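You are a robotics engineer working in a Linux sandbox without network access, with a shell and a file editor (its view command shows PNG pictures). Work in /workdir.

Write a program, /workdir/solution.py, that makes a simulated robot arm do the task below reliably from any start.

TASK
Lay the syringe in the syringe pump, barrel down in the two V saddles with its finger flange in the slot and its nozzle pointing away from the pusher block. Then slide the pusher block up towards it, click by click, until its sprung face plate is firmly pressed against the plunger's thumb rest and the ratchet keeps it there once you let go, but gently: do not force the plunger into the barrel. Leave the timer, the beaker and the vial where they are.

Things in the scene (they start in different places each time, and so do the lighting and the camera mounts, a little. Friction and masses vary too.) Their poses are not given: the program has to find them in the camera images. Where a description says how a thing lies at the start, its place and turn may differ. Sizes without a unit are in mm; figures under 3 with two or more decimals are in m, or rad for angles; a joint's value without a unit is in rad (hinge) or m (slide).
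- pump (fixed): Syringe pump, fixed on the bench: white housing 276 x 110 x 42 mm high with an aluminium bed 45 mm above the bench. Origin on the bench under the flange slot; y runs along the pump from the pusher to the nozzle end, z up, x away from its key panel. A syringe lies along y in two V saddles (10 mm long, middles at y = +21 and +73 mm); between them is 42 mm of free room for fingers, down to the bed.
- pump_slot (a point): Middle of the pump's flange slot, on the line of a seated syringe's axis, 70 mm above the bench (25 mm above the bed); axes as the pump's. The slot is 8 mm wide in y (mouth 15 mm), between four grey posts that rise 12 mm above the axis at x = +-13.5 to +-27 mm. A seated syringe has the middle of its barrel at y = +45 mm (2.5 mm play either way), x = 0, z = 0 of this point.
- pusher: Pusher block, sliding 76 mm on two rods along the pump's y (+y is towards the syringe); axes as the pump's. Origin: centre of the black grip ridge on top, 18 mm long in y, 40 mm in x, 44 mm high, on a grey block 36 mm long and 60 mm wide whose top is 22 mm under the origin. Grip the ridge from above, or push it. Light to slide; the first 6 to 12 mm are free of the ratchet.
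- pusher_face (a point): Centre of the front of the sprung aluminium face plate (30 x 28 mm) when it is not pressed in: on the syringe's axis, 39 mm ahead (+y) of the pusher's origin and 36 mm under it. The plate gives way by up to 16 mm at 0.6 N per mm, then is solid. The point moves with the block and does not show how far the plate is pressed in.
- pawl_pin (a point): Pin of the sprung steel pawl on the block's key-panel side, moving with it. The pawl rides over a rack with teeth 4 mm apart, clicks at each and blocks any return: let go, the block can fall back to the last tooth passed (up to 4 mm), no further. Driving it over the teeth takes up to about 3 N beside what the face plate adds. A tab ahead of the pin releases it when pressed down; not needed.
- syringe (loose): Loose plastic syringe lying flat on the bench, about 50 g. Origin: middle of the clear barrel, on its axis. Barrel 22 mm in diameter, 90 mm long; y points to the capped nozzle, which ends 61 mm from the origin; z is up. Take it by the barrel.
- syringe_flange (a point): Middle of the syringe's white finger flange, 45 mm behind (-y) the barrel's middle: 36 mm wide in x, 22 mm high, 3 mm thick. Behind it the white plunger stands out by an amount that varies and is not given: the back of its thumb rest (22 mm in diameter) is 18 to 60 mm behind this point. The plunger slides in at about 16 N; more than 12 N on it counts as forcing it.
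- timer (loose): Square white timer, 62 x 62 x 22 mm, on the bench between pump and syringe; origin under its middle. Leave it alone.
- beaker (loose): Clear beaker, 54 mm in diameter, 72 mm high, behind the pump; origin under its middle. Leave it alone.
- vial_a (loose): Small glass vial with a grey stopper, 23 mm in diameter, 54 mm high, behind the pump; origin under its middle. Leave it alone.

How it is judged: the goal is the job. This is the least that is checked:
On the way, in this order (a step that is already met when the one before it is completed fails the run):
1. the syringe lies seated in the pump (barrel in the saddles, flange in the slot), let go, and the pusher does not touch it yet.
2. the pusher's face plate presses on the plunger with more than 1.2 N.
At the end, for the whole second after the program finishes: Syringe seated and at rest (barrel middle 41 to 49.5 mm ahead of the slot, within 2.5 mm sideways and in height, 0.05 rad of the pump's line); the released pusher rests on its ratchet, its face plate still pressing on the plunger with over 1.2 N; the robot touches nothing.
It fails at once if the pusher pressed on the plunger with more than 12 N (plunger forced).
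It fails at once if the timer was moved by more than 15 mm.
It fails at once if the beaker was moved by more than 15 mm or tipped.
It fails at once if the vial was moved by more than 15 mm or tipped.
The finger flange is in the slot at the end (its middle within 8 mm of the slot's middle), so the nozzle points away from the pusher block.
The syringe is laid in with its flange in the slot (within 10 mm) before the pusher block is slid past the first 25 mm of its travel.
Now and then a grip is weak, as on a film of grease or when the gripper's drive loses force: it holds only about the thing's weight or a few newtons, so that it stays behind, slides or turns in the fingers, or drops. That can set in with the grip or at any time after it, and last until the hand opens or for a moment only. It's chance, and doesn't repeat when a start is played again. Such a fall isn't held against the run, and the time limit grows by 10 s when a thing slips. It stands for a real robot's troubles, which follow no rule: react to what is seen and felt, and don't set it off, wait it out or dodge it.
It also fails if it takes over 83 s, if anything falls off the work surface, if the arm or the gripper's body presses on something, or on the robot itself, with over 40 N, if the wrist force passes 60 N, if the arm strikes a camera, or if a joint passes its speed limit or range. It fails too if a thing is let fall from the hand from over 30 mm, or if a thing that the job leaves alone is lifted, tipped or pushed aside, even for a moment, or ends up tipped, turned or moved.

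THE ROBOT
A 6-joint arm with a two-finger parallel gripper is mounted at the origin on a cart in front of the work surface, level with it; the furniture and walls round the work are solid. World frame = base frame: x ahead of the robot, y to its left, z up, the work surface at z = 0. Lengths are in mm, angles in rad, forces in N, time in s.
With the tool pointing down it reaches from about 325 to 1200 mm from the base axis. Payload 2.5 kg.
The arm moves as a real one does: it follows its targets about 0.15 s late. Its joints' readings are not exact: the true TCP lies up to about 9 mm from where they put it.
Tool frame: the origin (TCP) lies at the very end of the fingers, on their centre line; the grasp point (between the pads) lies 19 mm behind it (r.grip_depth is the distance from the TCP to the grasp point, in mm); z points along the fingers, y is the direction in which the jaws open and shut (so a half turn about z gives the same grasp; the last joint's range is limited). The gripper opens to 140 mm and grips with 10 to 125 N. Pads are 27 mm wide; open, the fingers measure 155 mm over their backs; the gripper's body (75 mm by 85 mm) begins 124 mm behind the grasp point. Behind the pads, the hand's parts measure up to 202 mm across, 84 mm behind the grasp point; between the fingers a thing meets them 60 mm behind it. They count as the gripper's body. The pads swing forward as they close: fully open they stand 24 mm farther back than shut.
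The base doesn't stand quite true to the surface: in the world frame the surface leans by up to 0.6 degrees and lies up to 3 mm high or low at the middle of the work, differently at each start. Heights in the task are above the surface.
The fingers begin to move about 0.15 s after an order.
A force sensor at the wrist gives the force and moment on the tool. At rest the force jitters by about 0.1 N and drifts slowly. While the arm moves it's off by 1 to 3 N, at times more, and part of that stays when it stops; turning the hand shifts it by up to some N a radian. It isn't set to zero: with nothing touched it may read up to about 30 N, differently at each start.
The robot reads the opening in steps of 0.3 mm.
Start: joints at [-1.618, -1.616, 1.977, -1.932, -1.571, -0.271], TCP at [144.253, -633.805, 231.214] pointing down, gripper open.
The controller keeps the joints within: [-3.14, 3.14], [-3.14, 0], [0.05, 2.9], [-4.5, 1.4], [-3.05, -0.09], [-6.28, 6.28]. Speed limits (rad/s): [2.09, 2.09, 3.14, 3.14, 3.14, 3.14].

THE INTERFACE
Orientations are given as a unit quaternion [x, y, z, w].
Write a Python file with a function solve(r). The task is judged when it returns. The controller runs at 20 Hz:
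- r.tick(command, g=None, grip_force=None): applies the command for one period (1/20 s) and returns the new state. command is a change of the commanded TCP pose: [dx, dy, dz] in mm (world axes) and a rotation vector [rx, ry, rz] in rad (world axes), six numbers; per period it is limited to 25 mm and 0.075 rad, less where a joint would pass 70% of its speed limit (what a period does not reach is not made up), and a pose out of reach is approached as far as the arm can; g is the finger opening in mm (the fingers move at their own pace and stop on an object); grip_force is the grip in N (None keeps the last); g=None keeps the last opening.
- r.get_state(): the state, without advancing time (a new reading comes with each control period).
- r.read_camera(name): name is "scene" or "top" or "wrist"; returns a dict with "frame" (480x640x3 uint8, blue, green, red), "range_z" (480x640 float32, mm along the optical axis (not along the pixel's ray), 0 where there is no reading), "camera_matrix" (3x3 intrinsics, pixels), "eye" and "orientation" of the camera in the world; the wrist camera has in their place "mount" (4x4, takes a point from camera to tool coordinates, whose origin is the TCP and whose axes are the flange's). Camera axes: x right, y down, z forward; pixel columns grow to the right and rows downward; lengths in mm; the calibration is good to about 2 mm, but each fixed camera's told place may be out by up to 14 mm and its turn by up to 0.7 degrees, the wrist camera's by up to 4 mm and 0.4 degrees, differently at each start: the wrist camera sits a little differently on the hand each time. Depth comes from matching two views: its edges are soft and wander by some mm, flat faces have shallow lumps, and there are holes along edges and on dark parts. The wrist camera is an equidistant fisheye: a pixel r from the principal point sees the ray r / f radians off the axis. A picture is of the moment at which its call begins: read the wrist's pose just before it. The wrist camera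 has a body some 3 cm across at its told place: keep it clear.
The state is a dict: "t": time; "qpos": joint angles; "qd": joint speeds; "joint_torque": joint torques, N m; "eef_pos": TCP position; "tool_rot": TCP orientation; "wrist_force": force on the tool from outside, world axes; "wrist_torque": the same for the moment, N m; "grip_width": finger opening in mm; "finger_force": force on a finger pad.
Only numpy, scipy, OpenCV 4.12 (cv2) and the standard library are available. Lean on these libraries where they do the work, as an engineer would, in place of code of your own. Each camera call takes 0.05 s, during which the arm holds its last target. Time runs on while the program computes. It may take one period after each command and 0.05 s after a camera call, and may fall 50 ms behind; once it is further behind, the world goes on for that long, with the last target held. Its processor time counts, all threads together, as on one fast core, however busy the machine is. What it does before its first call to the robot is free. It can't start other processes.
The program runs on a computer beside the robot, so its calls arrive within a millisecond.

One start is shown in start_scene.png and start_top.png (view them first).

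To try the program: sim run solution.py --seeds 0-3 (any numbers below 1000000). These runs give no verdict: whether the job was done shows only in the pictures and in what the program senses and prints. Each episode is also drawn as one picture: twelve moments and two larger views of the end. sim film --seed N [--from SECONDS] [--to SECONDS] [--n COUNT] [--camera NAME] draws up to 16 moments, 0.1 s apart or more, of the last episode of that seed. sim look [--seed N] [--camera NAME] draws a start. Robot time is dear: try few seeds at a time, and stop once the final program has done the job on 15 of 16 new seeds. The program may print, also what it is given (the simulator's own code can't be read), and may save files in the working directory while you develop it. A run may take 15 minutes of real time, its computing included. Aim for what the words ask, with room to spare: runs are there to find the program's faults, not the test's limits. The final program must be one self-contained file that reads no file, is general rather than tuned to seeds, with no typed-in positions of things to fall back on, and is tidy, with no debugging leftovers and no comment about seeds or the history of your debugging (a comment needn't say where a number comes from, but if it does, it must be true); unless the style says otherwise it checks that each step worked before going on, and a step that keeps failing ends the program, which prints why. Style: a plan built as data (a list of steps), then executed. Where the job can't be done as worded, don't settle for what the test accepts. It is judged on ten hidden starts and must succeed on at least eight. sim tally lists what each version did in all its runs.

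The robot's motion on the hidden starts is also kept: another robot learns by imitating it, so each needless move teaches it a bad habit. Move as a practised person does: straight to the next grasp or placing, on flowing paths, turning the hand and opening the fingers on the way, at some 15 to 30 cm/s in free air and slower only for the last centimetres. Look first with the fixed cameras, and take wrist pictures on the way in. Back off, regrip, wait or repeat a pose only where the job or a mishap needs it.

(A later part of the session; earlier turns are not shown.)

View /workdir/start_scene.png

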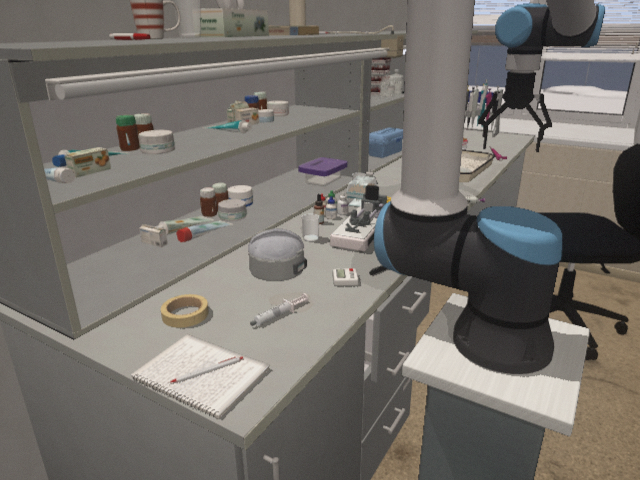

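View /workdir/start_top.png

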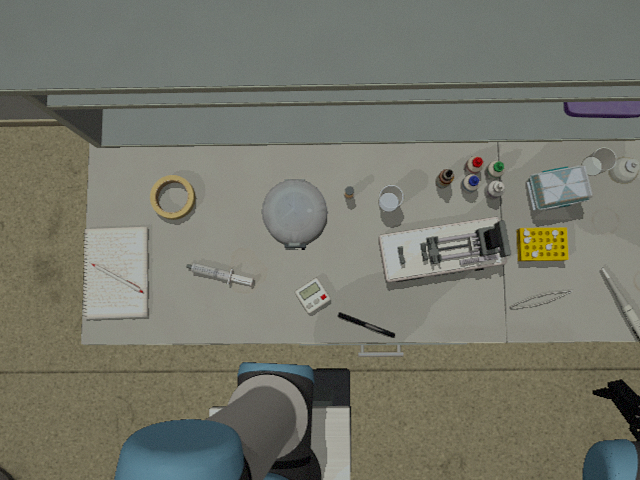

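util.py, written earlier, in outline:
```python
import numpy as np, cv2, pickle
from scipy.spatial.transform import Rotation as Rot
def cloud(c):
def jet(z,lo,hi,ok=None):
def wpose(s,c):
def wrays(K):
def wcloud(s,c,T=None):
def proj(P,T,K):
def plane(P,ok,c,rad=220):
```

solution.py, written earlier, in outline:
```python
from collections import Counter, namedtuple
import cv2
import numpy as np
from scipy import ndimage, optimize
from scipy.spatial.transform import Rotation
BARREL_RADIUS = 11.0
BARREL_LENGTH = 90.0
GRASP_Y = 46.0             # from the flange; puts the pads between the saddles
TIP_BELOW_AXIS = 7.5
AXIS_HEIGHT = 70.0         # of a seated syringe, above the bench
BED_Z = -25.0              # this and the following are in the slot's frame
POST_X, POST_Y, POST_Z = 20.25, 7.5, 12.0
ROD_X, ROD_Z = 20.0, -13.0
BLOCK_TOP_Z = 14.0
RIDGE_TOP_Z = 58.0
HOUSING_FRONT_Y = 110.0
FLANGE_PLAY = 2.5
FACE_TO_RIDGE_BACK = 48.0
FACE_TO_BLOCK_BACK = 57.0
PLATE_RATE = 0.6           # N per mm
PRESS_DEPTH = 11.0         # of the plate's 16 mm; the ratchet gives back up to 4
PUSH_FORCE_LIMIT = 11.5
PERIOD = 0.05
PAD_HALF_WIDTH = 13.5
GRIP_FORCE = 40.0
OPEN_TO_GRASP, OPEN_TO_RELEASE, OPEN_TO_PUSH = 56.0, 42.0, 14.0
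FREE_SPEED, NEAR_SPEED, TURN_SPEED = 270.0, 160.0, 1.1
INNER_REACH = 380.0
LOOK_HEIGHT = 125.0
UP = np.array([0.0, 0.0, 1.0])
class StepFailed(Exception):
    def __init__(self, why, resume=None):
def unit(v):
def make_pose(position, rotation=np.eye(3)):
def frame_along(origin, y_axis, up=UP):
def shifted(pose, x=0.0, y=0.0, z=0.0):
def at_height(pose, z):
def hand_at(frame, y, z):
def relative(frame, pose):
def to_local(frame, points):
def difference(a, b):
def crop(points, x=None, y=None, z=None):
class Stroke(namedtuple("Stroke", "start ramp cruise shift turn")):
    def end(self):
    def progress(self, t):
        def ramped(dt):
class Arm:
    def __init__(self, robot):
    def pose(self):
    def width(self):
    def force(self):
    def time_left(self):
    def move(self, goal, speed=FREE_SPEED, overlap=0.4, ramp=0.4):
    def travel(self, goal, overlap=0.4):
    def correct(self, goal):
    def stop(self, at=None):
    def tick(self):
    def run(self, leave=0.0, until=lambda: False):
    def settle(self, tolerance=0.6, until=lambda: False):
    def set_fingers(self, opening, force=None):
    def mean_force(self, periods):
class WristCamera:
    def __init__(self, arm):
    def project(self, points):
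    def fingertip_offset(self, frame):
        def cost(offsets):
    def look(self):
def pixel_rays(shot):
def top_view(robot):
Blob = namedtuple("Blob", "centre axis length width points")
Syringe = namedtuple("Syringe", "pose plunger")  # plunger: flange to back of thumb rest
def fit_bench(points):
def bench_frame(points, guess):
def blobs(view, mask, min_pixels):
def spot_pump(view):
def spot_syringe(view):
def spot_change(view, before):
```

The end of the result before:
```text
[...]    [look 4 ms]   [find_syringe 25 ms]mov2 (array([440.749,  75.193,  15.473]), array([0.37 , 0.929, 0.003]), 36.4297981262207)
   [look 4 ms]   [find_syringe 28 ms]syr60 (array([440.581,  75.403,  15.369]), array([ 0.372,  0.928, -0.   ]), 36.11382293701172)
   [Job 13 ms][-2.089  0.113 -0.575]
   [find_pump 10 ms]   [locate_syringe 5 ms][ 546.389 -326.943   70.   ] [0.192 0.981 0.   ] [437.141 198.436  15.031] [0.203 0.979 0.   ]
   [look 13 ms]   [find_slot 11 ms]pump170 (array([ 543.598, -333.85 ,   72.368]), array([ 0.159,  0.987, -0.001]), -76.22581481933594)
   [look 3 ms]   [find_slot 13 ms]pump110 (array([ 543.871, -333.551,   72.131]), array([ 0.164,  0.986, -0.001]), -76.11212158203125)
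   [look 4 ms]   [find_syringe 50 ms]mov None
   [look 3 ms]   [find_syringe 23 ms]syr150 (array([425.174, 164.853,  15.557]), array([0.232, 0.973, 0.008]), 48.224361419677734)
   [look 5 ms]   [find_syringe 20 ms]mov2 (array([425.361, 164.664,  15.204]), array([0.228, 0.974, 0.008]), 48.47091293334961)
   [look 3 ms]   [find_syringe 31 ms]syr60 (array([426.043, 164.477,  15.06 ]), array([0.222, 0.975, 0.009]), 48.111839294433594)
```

```bash
cd /workdir; cat > wrap.txt <<'E'

# ---- development wrapper
import pickle
_solve=solve;_Job=Job;_J=[]
class Job(_Job):
    def __init__(s,r): _J.append(s);super().__init__(r)
class Px:
    def __init__(s,r): s.r=r;s.log=[];s.shots=[];s.step='';s.t0=0;s.n=Counter();s.mem={}
    def get_state(s): return s.r.get_state()
    def tick(s,c,g=None,grip_force=None):
        c,g,grip_force=fault(s,c,g,grip_force)
        st=s.r.tick(c,g=g,grip_force=grip_force);s.log.append((s.step,st,_J[0].arm.sent[:3,3].copy()));return st
    def read_camera(s,n):
        st=s.r.get_state();c=s.r.read_camera(n);s.shots.append((s.step,n,st,c));return c
def fault(s,c,g,f): return c,g,f
def solve(r):
    p=Px(r);_J.clear();tl=[]
    def w(st):
        def f(j):
            p.step=st.name;p.t0=r.get_state()['t'];p.n[st.name]+=1;tl.append('%s %.1f'%(st.name.split()[0],p.t0))
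            try: st.action(j)
            finally:
                if st.name in('grasp syringe','carry to pump','seat syringe') and j.in_hand is not None:
                    h=np.linalg.inv(j.in_hand);tl.append('hand%s pitch %.3f'%(h[:3,3].round(1),h[1,2]))
                if st.name=='seat syringe': tl.append('at%s'%relative(j.slot,j.arm.pose@j.in_hand)[:3,3].round(1))
                if st.name=='push': tl.append('L %.1f face %.1f depth %.1f F %.1f max %.1f'%(j.syringe.plunger,j.face_y,j.pushed_face_y()-j.thumb_y(),j.resistance(j.arm.force),max(j.resistance(l[1]['wrist_force']) for l in p.log if l[0]=='push')))
        return st._replace(action=f)
    old=PLAN[:];PLAN[:]=[w(s) for s in PLAN]
    try: _solve(p)
    finally:
        PLAN[:]=old;j=_J[0];i=int(p.shots[1][3]['frame'].sum()%100000);print(i,' | '.join(tl))
        pickle.dump(dict(log=p.log,shots=p.shots,slot=j.slot,mount=j.camera.mount,in_hand=j.in_hand,guess=j.guess,syr=j.syringe and tuple(j.syringe),free=j.free_force),open('/workdir/data/r%d.pkl'%i,'wb'))
E
cat solution.py wrap.txt > dev.py; sim run dev.py --seeds 0-1
```

```text
seed 0: ran (17.65 s)
  peaks (forces smoothed over 0.04 s; joint_speed as a share of its limit): {'wrist_N': 24.51, 'joint_speed': 0.36}
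  printed:
    The ratchet holds the face plate 8.2 mm in: about 4.9 N.
    Done: the syringe is seated and the pusher presses on its plunger.
    73050 find 0.1 | find 0.1 | reach 0.1 | grasp 3.8 | hand[-0.  45.9 -7.3] pitch -0.000 | carry 5.5 | hand[ 0.1 46.2 -6.7] pitch -0.001 | line 7.7 | seat 8.1 | hand[ 0.  46.3 -6.6] pitch -0.001 | at[-0.  -0.1 -0.7] | check 9.6 | get 10.1 | push 11.8 | L 36.3 face -75.2 depth 10.1 F 10.0 max 10.1 | let 14.9 | check 16.3
seed 1: ran (17.4 s)
  peaks (forces smoothed over 0.04 s; joint_speed as a share of its limit): {'wrist_N': 15.54, 'joint_speed': 0.36}
  printed:
    The ratchet holds the face plate 9.5 mm in: about 5.7 N.
    Done: the syringe is seated and the pusher presses on its plunger.
    16639 find 0.1 | find 0.1 | reach 0.1 | grasp 3.5 | hand[-0.  46.1 -7.2] pitch -0.000 | carry 5.2 | hand[-0.1 46.4 -6.6] pitch 0.001 | line 7.2 | seat 7.7 | hand[ 0.  46.5 -6.5] pitch 0.002 | at[-0.1 -0.1 -1.2] | check 9.2 | get 9.7 | push 11.4 | L 36.1 face -80.2 depth 10.1 F 9.3 max 9.3 | let 14.7 | check 16.1
seed 0 drawn, picture: /workdir/pics/film_9_0.png
seed 1 drawn, picture: /workdir/pics/film_9_1.png
2 run
```

View /workdir/pics/film_9_0.png

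```bash
cd /workdir; cat > show.py <<'E'
import sys;from util import *;import solution as S
np.set_printoptions(precision=1,suppress=True,linewidth=200)
d=pickle.load(open('data/r%s.pkl'%sys.argv[1],'rb'));sl=d['slot'];f0=d['free'] if d['free'] is not None else d['log'][0][1]['wrist_force']
rng=[tuple(map(float,a.split('-'))) for a in sys.argv[2:]]
for st,s,c in d['log']:
    if any(a<=s['t']<=b for a,b in rng): print(st[:5],'%.2f'%s['t'],S.to_local(sl,s['eef_pos']),(c-s['eef_pos'])@sl[:3,:3],'F',(s['wrist_force']-f0)@sl[:3,:3],'%.1f %.0f'%(s['grip_width'],s['finger_force']))
I=[]
for st,n,s,c in d['shots'][2:]:
    if n!='wrist':continue
    a=c['frame'][:400,190:490].copy();cv2.putText(a,'%s %.1f'%(st,s['t']),(5,15),0,.5,(0,255,255))
    I.append(np.vstack([a,jet(wcloud(s,c)[...,2],0,150,c['range_z']>0)[:400,190:490]]))
I=I[:14]
while len(I)%7:I.append(I[0]*0)
cv2.imwrite('m.png',np.vstack([np.hstack(I[i:i+7]) for i in range(0,len(I),7)]))
E
python3 show.py 73050 4.3-5.9 8.7-9.9 11.5-15.6
```

View /workdir/m.png

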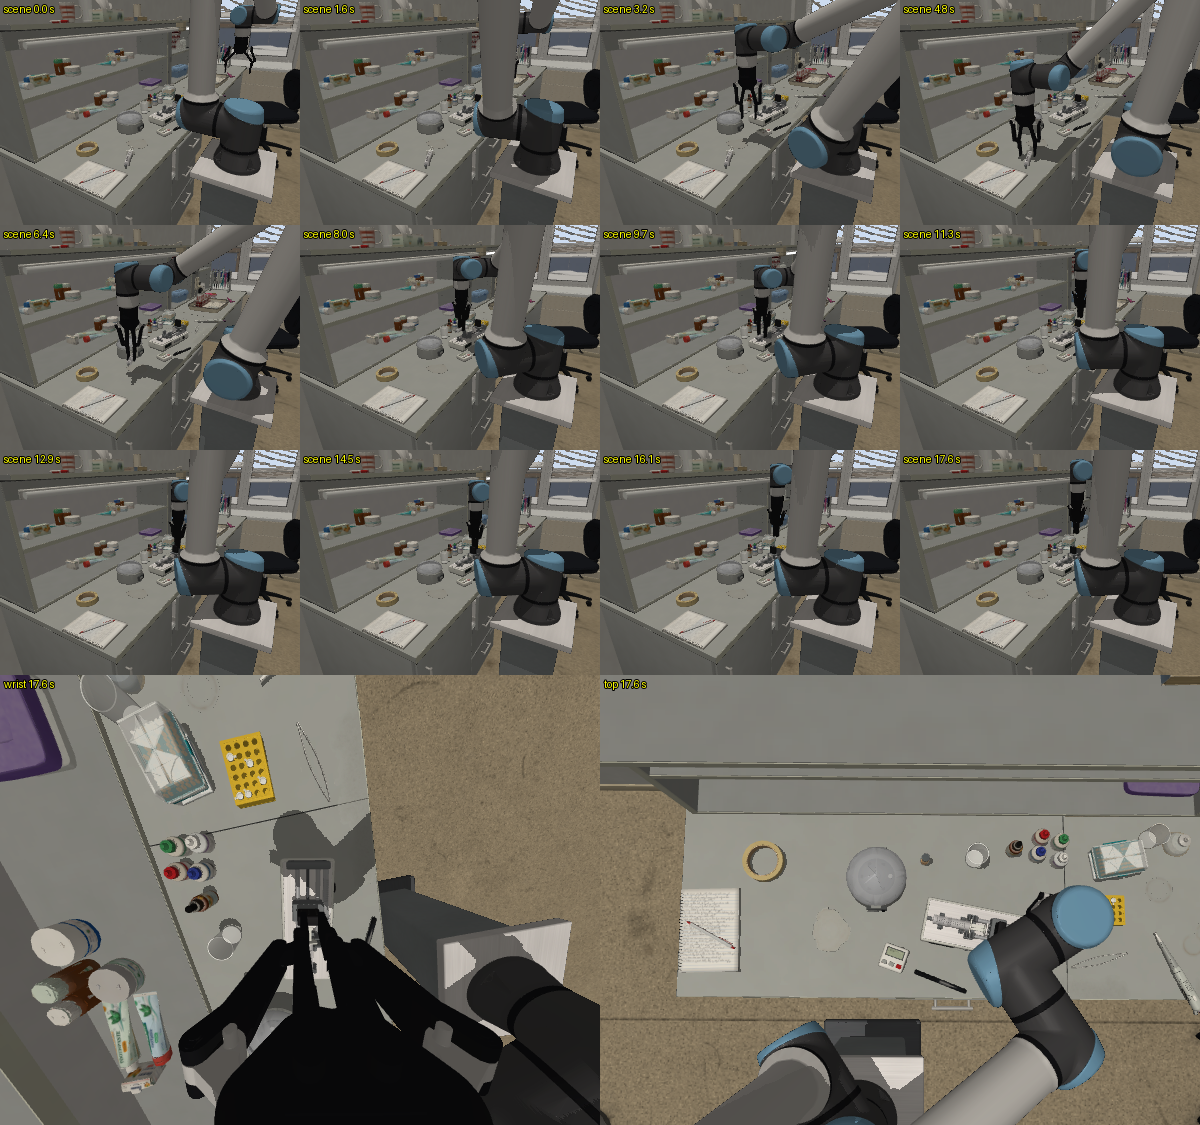

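```text
grasp 4.30 [-144.7  471.8   31.6] [ -0.7   0.1 -21.7] F [-1.   0.2  0.1] 56.1 0
grasp 4.35 [-144.9  471.9   23.9] [ -0.6   0.  -22. ] F [-1.2 -0.4 -0.6] 56.1 0
grasp 4.40 [-145.1  472.    15.9] [ -0.6  -0.  -22. ] F [-1.9  0.3  0.1] 56.1 0
grasp 4.45 [-145.2  472.     8. ] [ -0.6  -0.1 -22.1] F [-1.1  0.5 -0.5] 56.1 0
grasp 4.55 [-145.7  471.8   -6.5] [ -0.1   0.1 -15.6] F [-1.4  0.7 -1.4] 56.1 0
grasp 4.60 [-145.7  471.9  -11.9] [ -0.3   0.  -18.2] F [-1.1  0.6  0.7] 56.1 0
grasp 4.65 [-145.5  472.   -17.9] [ -0.6  -0.  -20.1] F [-0.9  0.3  0.3] 56.1 0
grasp 4.70 [-145.6  472.   -24.9] [ -0.8  -0.  -20.6] F [-1.4 -0.2  0.8] 56.1 0
grasp 4.75 [-145.7  472.   -32.3] [ -0.8   0.  -19.6] F [-1.3 -0.6  0.3] 56.1 0
grasp 4.80 [-145.9  472.   -39.5] [ -0.8   0.1 -17.3] F [-1.5  0.1 -0.8] 56.1 0
grasp 4.85 [-146.3  472.   -46.1] [ -0.6   0.1 -14.1] F [-1.1 -0.4 -1. ] 56.1 0
grasp 4.90 [-146.6  472.   -51.8] [ -0.4   0.1 -10.5] F [-1.1  0.  -0.7] 56.1 0
grasp 4.95 [-146.8  472.   -56.1] [-0.3  0.1 -7.1] F [-1.2  0.3 -1. ] 56.1 0
grasp 5.00 [-147.   472.   -59.3] [ 0.   0.1 -4. ] F [-1.3  0.  -0.8] 56.1 0
grasp 5.05 [-147.1  472.   -61.3] [ 0.1  0.1 -2.1] F [-1.3  0.1 -0.4] 56.1 0
grasp 5.10 [-147.1  472.   -62.3] [ 0.1  0.1 -1.1] F [-1.7  0.1 -0.5] 56.1 0
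grasp 5.15 [-147.1  472.1  -62.9] [ 0.1  0.1 -0.5] F [-1.8 -0.1 -0.3] 56.1 0
grasp 5.20 [-147.1  472.1  -63.1] [ 0.1  0.1 -0.2] F [-1.7 -0.1 -0.1] 56.1 0
grasp 5.25 [-147.1  472.1  -63.2] [ 0.1  0.  -0.1] F [-1.6 -0.4  0.2] 56.1 0
grasp 5.30 [-147.   472.1  -63.3] [ 0.  0. -0.] F [-1.4  0.1 -0. ] 46.1 0
grasp 5.35 [-147.   472.1  -63.3] [-0.   0.  -0.1] F [-1.4  0.2  0.4] 33.5 0
grasp 5.40 [-147.   472.1  -63.3] [-0.  0. -0.] F [-3.2 -0.9  4.5] 21.2 7
grasp 5.45 [-146.8  472.2  -63.1] [-0.3 -0.1 -0.2] F [-2.6 -0.3  4.8] 19.5 39
grasp 5.50 [-146.7  472.2  -63.1] [-0.3 -0.1 -0.2] F [-2.5 -0.3  5. ] 19.5 39
grasp 5.55 [-146.7  472.2  -63.1] [-0.3 -0.1 -0.2] F [-2.3 -0.3  5.4] 19.5 39
carry 5.60 [-146.8  472.2  -63.1] [-0.3 -0.1 -0. ] F [-2.4 -0.5  4.9] 19.5 39
carry 5.65 [-146.7  472.2  -63.1] [-0.3 -0.1  1.2] F [-1.3  0.3  2.2] 19.2 39
carry 5.70 [-147.   472.1  -62.9] [-0.   0.   4.1] F [-1.6 -0.2 -1.1] 19.2 39
carry 5.75 [-147.1  472.   -61.9] [0.2 0.1 8.5] F [-1.2  0.  -1.2] 19.2 39
carry 5.80 [-147.2  472.   -59.6] [ 0.4  0.1 14.1] F [-1.4  0.3 -1.9] 19.2 39
carry 5.85 [-147.3  472.   -55.5] [ 0.6  0.1 20.1] F [-1.2  0.2 -2.3] 19.2 39
carry 5.90 [-147.2  472.   -49.3] [ 0.7 -0.  25.9] F [-1.5 -0.8 -1.4] 19.2 39
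seat  8.70 [ 0.  46.3  9.3] [-0.   0.  -8.5] F [-0.3 -0.1 -0.3] 19.2 39
seat  8.75 [ 0.  46.3  6.1] [ 0. -0. -7.] F [ 0.1  0.5 -0.9] 19.2 39
seat  8.80 [-0.  46.3  3.3] [ 0.1 -0.  -5.4] F [-0.1  0.3 -1. ] 19.2 39
seat  8.85 [-0.1 46.3  1. ] [ 0.1 -0.  -3.9] F [-0.7  0.3 -1.1] 19.2 39
seat  8.90 [-0.1 46.3 -0.6] [ 0.1 -0.1 -3. ] F [-0.4 -0.2 -1.1] 19.2 39
seat  8.95 [-0.1 46.3 -1.9] [ 0.1 -0.  -2.5] F [-1.1 -0.4 -0.6] 19.2 39
seat  9.00 [-0.1 46.3 -2.8] [ 0.1 -0.  -2.3] F [-0.5 -0.3 -0.3] 19.2 39
seat  9.05 [-0.  46.3 -3.7] [ 0.  -0.  -2.2] F [-0.7 -0.4 -0.7] 19.2 39
seat  9.10 [-0.  46.3 -4.5] [ 0.   0.  -2.1] F [-0.6  0.  -0.7] 19.2 39
seat  9.15 [-0.  46.3 -5.3] [ 0.  -0.  -2.1] F [-0.2  0.2 -0.4] 19.2 39
seat  9.20 [ 0.  46.3 -6. ] [ 0.  -0.  -1.9] F [-0.2 -0.1 -0.4] 19.2 39
seat  9.25 [ 0.  46.3 -6.7] [ 0.  -0.  -1.6] F [-0.4  0.1 -0.2] 19.2 39
seat  9.30 [-0.  46.2 -7.3] [ 0.   0.  -1.3] F [-8.3  2.3 14. ] 19.2 40
seat  9.35 [-0.1 46.1 -7.6] [0.  0.1 0.3] F [-13.6   4.8  23.8] 19.5 41
seat  9.40 [-0.1 46.1 -7.6] [0.  0.1 0.3] F [-12.4   4.1  19.2] 19.5 41
seat  9.45 [-0.2 46.1 -7.5] [0.1 0.1 0.1] F [-9.1  2.  11.4] 19.2 40
seat  9.50 [-0.1 46.2 -7.4] [0.  0.  0.1] F [-0.2  0.2 -0.2] 29.2 0
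seat  9.55 [-0.  46.2 -7.4] [-0.   0.   0.1] F [-0.1  0.1  0. ] 40.7 0
check 9.60 [-0.  46.2 -7.3] [-0.   0.   0.2] F [-0.1  0.   0. ] 42.0 0
check 9.65 [ 0.  46.2 -7.3] [-0.  0.  1.] F [-0.2 -0.2  0. ] 42.0 0
check 9.70 [-0.1 46.3 -7.1] [ 0.1 -0.   3.2] F [-0.1 -0.1 -0.4] 42.0 0
check 9.75 [-0.1 46.3 -6.3] [ 0.1 -0.1  6.5] F [-0.3 -0.4 -0.8] 42.0 0
check 9.80 [-0.2 46.3 -4.5] [ 0.1 -0.1 10.6] F [-0.2  0.3 -0.8] 42.0 0
check 9.85 [-0.2 46.3 -1.4] [ 0.2 -0.1 15.2] F [-0.2  0.2 -0.7] 42.0 0
check 9.90 [-0.3 46.3  3.2] [ 0.3 -0.2 19.6] F [-0.9  0.4 -1.2] 42.0 0
get b 11.50 [  -0.  -143.6   45.9] [ 0.  -0.1 -9. ] F [-0.4  0.  -1.3] 14.1 0
get b 11.55 [  -0.1 -143.6   42.1] [ 0.1 -0.1 -6. ] F [-0.4  0.3 -0.8] 14.1 0
get b 11.60 [  -0.1 -143.6   39.5] [ 0.1 -0.1 -3.5] F [-0.7  0.  -0.3] 14.1 0
get b 11.65 [  -0.1 -143.6   37.8] [ 0.1 -0.1 -1.8] F [-0.3  0.2  0. ] 14.1 0
get b 11.70 [  -0.1 -143.6   36.8] [ 0.1 -0.1 -0.8] F [-0.2 -0.  -0.3] 14.1 0
get b 11.75 [  -0.1 -143.6   36.4] [ 0.1 -0.1 -0.4] F [ 0.  -0.2 -0.1] 14.1 0
get b 11.80 [  -0.  -143.7   36.2] [ 0.  -0.  -0.2] F [0.1 0.2 0.1] 14.1 0
get b 11.85 [  -0.  -143.7   36.1] [ 0.   0.  -0.1] F [-0.1 -0.   0. ] 14.1 0
push 11.90 [  -0.  -143.7   36. ] [ 0.   0.1 -0. ] F [ 0.1  0.1 -0.2] 14.1 0
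push 11.95 [   0.  -143.7   36. ] [-0.   0.5 -0. ] F [ 0.2  0.1 -0.3] 14.1 0
push 12.00 [   0.1 -143.5   36. ] [-0.1  1.4 -0. ] F [ 0.1 -0.1 -0.1] 14.1 0
push 12.05 [   0.  -143.2   36. ] [-0.   2.6 -0. ] F [-0.3 -0.2 -0.3] 14.1 0
push 12.10 [   0.  -142.5   36. ] [-0.   3.8  0. ] F [-0.2 -0.3 -0.1] 14.1 0
push 12.15 [   0.  -141.3   36. ] [-0.   4.6 -0. ] F [ 0.2 -0.2 -0.1] 14.1 0
push 12.20 [   0.  -139.8   36. ] [-0.   5.1 -0. ] F [-0.2 -0.1  0.3] 14.1 0
push 12.25 [   0.  -138.1   36. ] [-0.   5.4 -0. ] F [-0.5  0.9  0. ] 14.1 0
push 12.30 [   0.  -136.2   36.1] [-0.   5.5 -0.1] F [-0.7 -0.3 -0.3] 14.1 0
push 12.35 [   0.  -134.3   36. ] [-0.   5.6 -0. ] F [-0.4 -0.1  0.2] 14.1 0
push 12.40 [   0.1 -132.3   36.1] [-0.1  5.6 -0.1] F [-1.  -0.4 -0.3] 14.1 0
push 12.45 [   0.  -130.4   36.1] [-0.   5.7 -0.1] F [-0.8 -1.9 -0.6] 14.1 1
push 12.50 [   0.1 -128.5   36.1] [-0.1  5.8 -0.1] F [ 0.  -1.7 -0.7] 14.1 1
push 12.55 [   0.  -126.5   36.1] [-0.   5.8 -0.1] F [-0.4 -2.1 -0.3] 14.1 1
push 12.60 [   0.1 -124.5   36.1] [-0.1  5.8 -0.1] F [-0.3 -1.9 -0.1] 14.1 1
push 12.65 [   0.  -122.5   36.1] [-0.   5.8 -0.1] F [-0.4 -2.3 -0.2] 14.1 1
push 12.70 [   0.1 -120.5   36.2] [-0.1  5.8 -0.2] F [-0.5 -2.4 -0.1] 14.1 1
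push 12.75 [   0.1 -118.5   36.1] [-0.1  5.8 -0.1] F [-1.  -2.5  0.5] 14.1 1
push 12.80 [   0.1 -116.5   36.2] [-0.1  5.8 -0.2] F [-0.5 -1.9  0.2] 14.1 1
push 12.85 [   0.1 -114.5   36.2] [-0.1  5.8 -0.2] F [-0.9 -2.6  0.4] 14.1 1
push 12.90 [   0.1 -112.5   36.1] [-0.1  5.8 -0.1] F [-0.7 -2.3  0.3] 14.1 1
push 12.95 [   0.1 -110.5   36.2] [-0.1  5.8 -0.2] F [-0.4 -2.9  0.6] 14.1 1
push 13.00 [   0.1 -108.5   36.2] [-0.1  5.8 -0.2] F [-0.2 -2.3  0.8] 14.1 1
push 13.05 [   0.1 -106.5   36.2] [-0.1  5.8 -0.2] F [-0.2 -2.5  0.7] 14.1 1
push 13.10 [   0.1 -104.6   36.2] [-0.1  5.6 -0.2] F [-0.5 -1.7  0.4] 14.1 1
push 13.15 [   0.1 -102.6   36.2] [-0.1  5.  -0.2] F [ 0.  -2.3  0.6] 14.1 1
push 13.20 [   0.1 -100.8   36.2] [-0.1  4.2 -0.2] F [-0.4 -2.1  1.2] 14.1 1
push 13.25 [  0.1 -99.3  36.2] [-0.1  3.4 -0.2] F [-0.6 -2.2  0.6] 14.1 1
push 13.30 [  0.1 -98.1  36.2] [-0.1  2.7 -0.2] F [-0.3 -3.   0.8] 14.1 1
push 13.35 [  0.1 -97.1  36.2] [-0.1  2.4 -0.2] F [-0.5 -2.8  0.8] 14.1 1
push 13.40 [  0.1 -96.4  36.2] [-0.1  2.2 -0.2] F [-0.7 -3.3  0.2] 14.1 2
push 13.45 [  0.1 -95.7  36.3] [-0.1  2.2 -0.3] F [-0.9 -3.4  0.2] 14.1 2
push 13.50 [  0.1 -95.1  36.3] [-0.1  2.1 -0.3] F [-0.6 -4.  -0.3] 14.1 2
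push 13.55 [  0.1 -94.5  36.2] [-0.1  2.1 -0.2] F [-0.4 -4.4 -0.7] 14.1 2
push 13.60 [  0.1 -93.9  36.2] [-0.1  2.1 -0.2] F [-0.2 -4.7 -0.6] 14.1 2
push 13.65 [  0.2 -93.3  36.3] [-0.2  2.2 -0.3] F [-0.2 -5.3 -1.2] 14.1 3
push 13.70 [  0.2 -92.7  36.3] [-0.2  2.2 -0.3] F [ 0.1 -5.6 -1.3] 14.1 3
push 13.75 [  0.1 -92.2  36.2] [-0.1  2.2 -0.2] F [ 0.2 -5.7 -1.4] 14.1 3
push 13.80 [  0.1 -91.6  36.3] [-0.1  2.3 -0.3] F [ 0.2 -6.4 -1.5] 14.1 3
push 13.85 [  0.1 -91.   36.3] [-0.1  2.3 -0.3] F [ 0.  -6.5 -1.6] 14.1 3
push 13.90 [  0.1 -90.4  36.3] [-0.1  2.3 -0.3] F [-0.2 -6.8 -1.9] 14.1 4
push 13.95 [  0.1 -89.9  36.3] [-0.1  2.3 -0.3] F [-0.7 -7.  -1.9] 14.1 4
push 14.00 [  0.1 -89.3  36.3] [-0.1  2.3 -0.3] F [ 0.1 -7.  -2.1] 14.1 4
push 14.05 [  0.2 -88.7  36.3] [-0.2  2.4 -0.3] F [-0.1 -7.4 -2.7] 14.1 4
push 14.10 [  0.1 -88.2  36.3] [-0.1  2.4 -0.3] F [ 0.  -8.  -2.5] 14.1 4
push 14.15 [  0.1 -87.6  36.3] [-0.1  2.4 -0.3] F [ 0.1 -8.1 -3.2] 14.1 4
push 14.20 [  0.1 -87.   36.3] [-0.1  2.3 -0.3] F [ 0.4 -8.8 -3.4] 14.1 4
push 14.25 [  0.1 -86.5  36.3] [-0.1  2.  -0.3] F [ 0.4 -9.2 -3.5] 14.1 5
push 14.30 [  0.2 -86.   36.3] [-0.2  1.7 -0.3] F [ 0.4 -9.  -3.5] 14.1 5
push 14.35 [  0.2 -85.6  36.3] [-0.2  1.3 -0.3] F [ 0.5 -9.4 -3.7] 14.1 5
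push 14.40 [  0.2 -85.4  36.4] [-0.2  1.1 -0.4] F [ 0.8 -9.7 -3.9] 14.1 5
push 14.45 [  0.1 -85.3  36.3] [-0.1  1.  -0.3] F [ 0.5 -9.8 -3.9] 14.1 5
push 14.50 [  0.2 -85.2  36.3] [-0.2  0.9 -0.3] F [ 0.6 -9.7 -3.9] 14.1 5
push 14.55 [  0.2 -85.2  36.3] [-0.2  0.9 -0.3] F [ 0.5 -9.9 -3.9] 14.1 5
push 14.60 [  0.1 -85.2  36.3] [-0.1  0.9 -0.3] F [ 0.6 -9.7 -3.8] 14.1 5
push 14.65 [  0.1 -85.2  36.3] [-0.1  0.9 -0.3] F [  0.6 -10.   -4. ] 14.1 5
push 14.70 [  0.2 -85.2  36.3] [-0.2  0.9 -0.3] F [  0.7 -10.1  -3.8] 14.1 5
push 14.75 [  0.2 -85.2  36.3] [-0.2  0.9 -0.3] F [  0.6 -10.1  -4. ] 14.1 5
push 14.80 [  0.2 -85.2  36.3] [-0.2  0.9 -0.3] F [  0.6 -10.   -4.1] 14.1 5
push 14.85 [  0.2 -85.2  36.3] [-0.2  0.9 -0.3] F [  0.7 -10.1  -3.9] 14.1 5
push 14.90 [  0.2 -85.2  36.3] [-0.2  0.9 -0.3] F [  0.6 -10.   -4. ] 14.1 5
let g 14.95 [  0.2 -85.2  36.3] [-0.2  0.8 -0.3] F [ 0.6 -9.9 -4.1] 14.1 5
let g 15.00 [  0.2 -85.2  36.4] [-0.2  0.4 -0.4] F [ 0.6 -9.6 -3.9] 14.1 5
let g 15.05 [  0.1 -85.3  36.3] [-0.1 -0.3 -0.3] F [ 0.3 -8.6 -2.7] 14.1 4
let g 15.10 [  0.1 -85.6  36.3] [-0.1 -1.3 -0.3] F [ 0.  -7.6 -2.2] 14.1 4
let g 15.15 [  0.1 -86.2  36.3] [-0.1 -1.9 -0.3] F [-0.6 -7.5 -2.3] 14.1 4
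let g 15.20 [  0.1 -87.   36.3] [-0.1 -2.4 -0.3] F [-0.  -7.2 -1.6] 14.1 4
let g 15.25 [  0.1 -87.9  36.3] [-0.1 -2.6 -0.3] F [-0.2 -4.  -0.2] 14.1 2
let g 15.30 [  0.1 -88.7  36.2] [-0.1 -3.2 -0.2] F [-0.2  0.1 -0.3] 14.1 0
let g 15.35 [  0.  -89.7  36.1] [-0.  -3.3 -0.1] F [-0.2 -0.1 -0.4] 14.1 0
let g 15.40 [  0.  -90.9  36. ] [-0.  -2.9  0.2] F [-0.4 -0.  -0.1] 14.1 0
let g 15.45 [  0.  -92.   36.1] [-0.  -2.2  1.2] F [-0.2  0.4 -0.1] 14.1 0
let g 15.50 [ -0.  -92.8  36.3] [ 0.  -1.4  3.5] F [-0.4 -0.3 -0.3] 14.1 0
let g 15.55 [ -0.1 -93.4  37.2] [ 0.1 -0.8  6.8] F [-0.3 -0.6 -1.1] 14.1 0
let g 15.60 [ -0.1 -93.7  39.1] [ 0.1 -0.5 11.1] F [ 0.  -0.3 -0.8] 14.1 0
```

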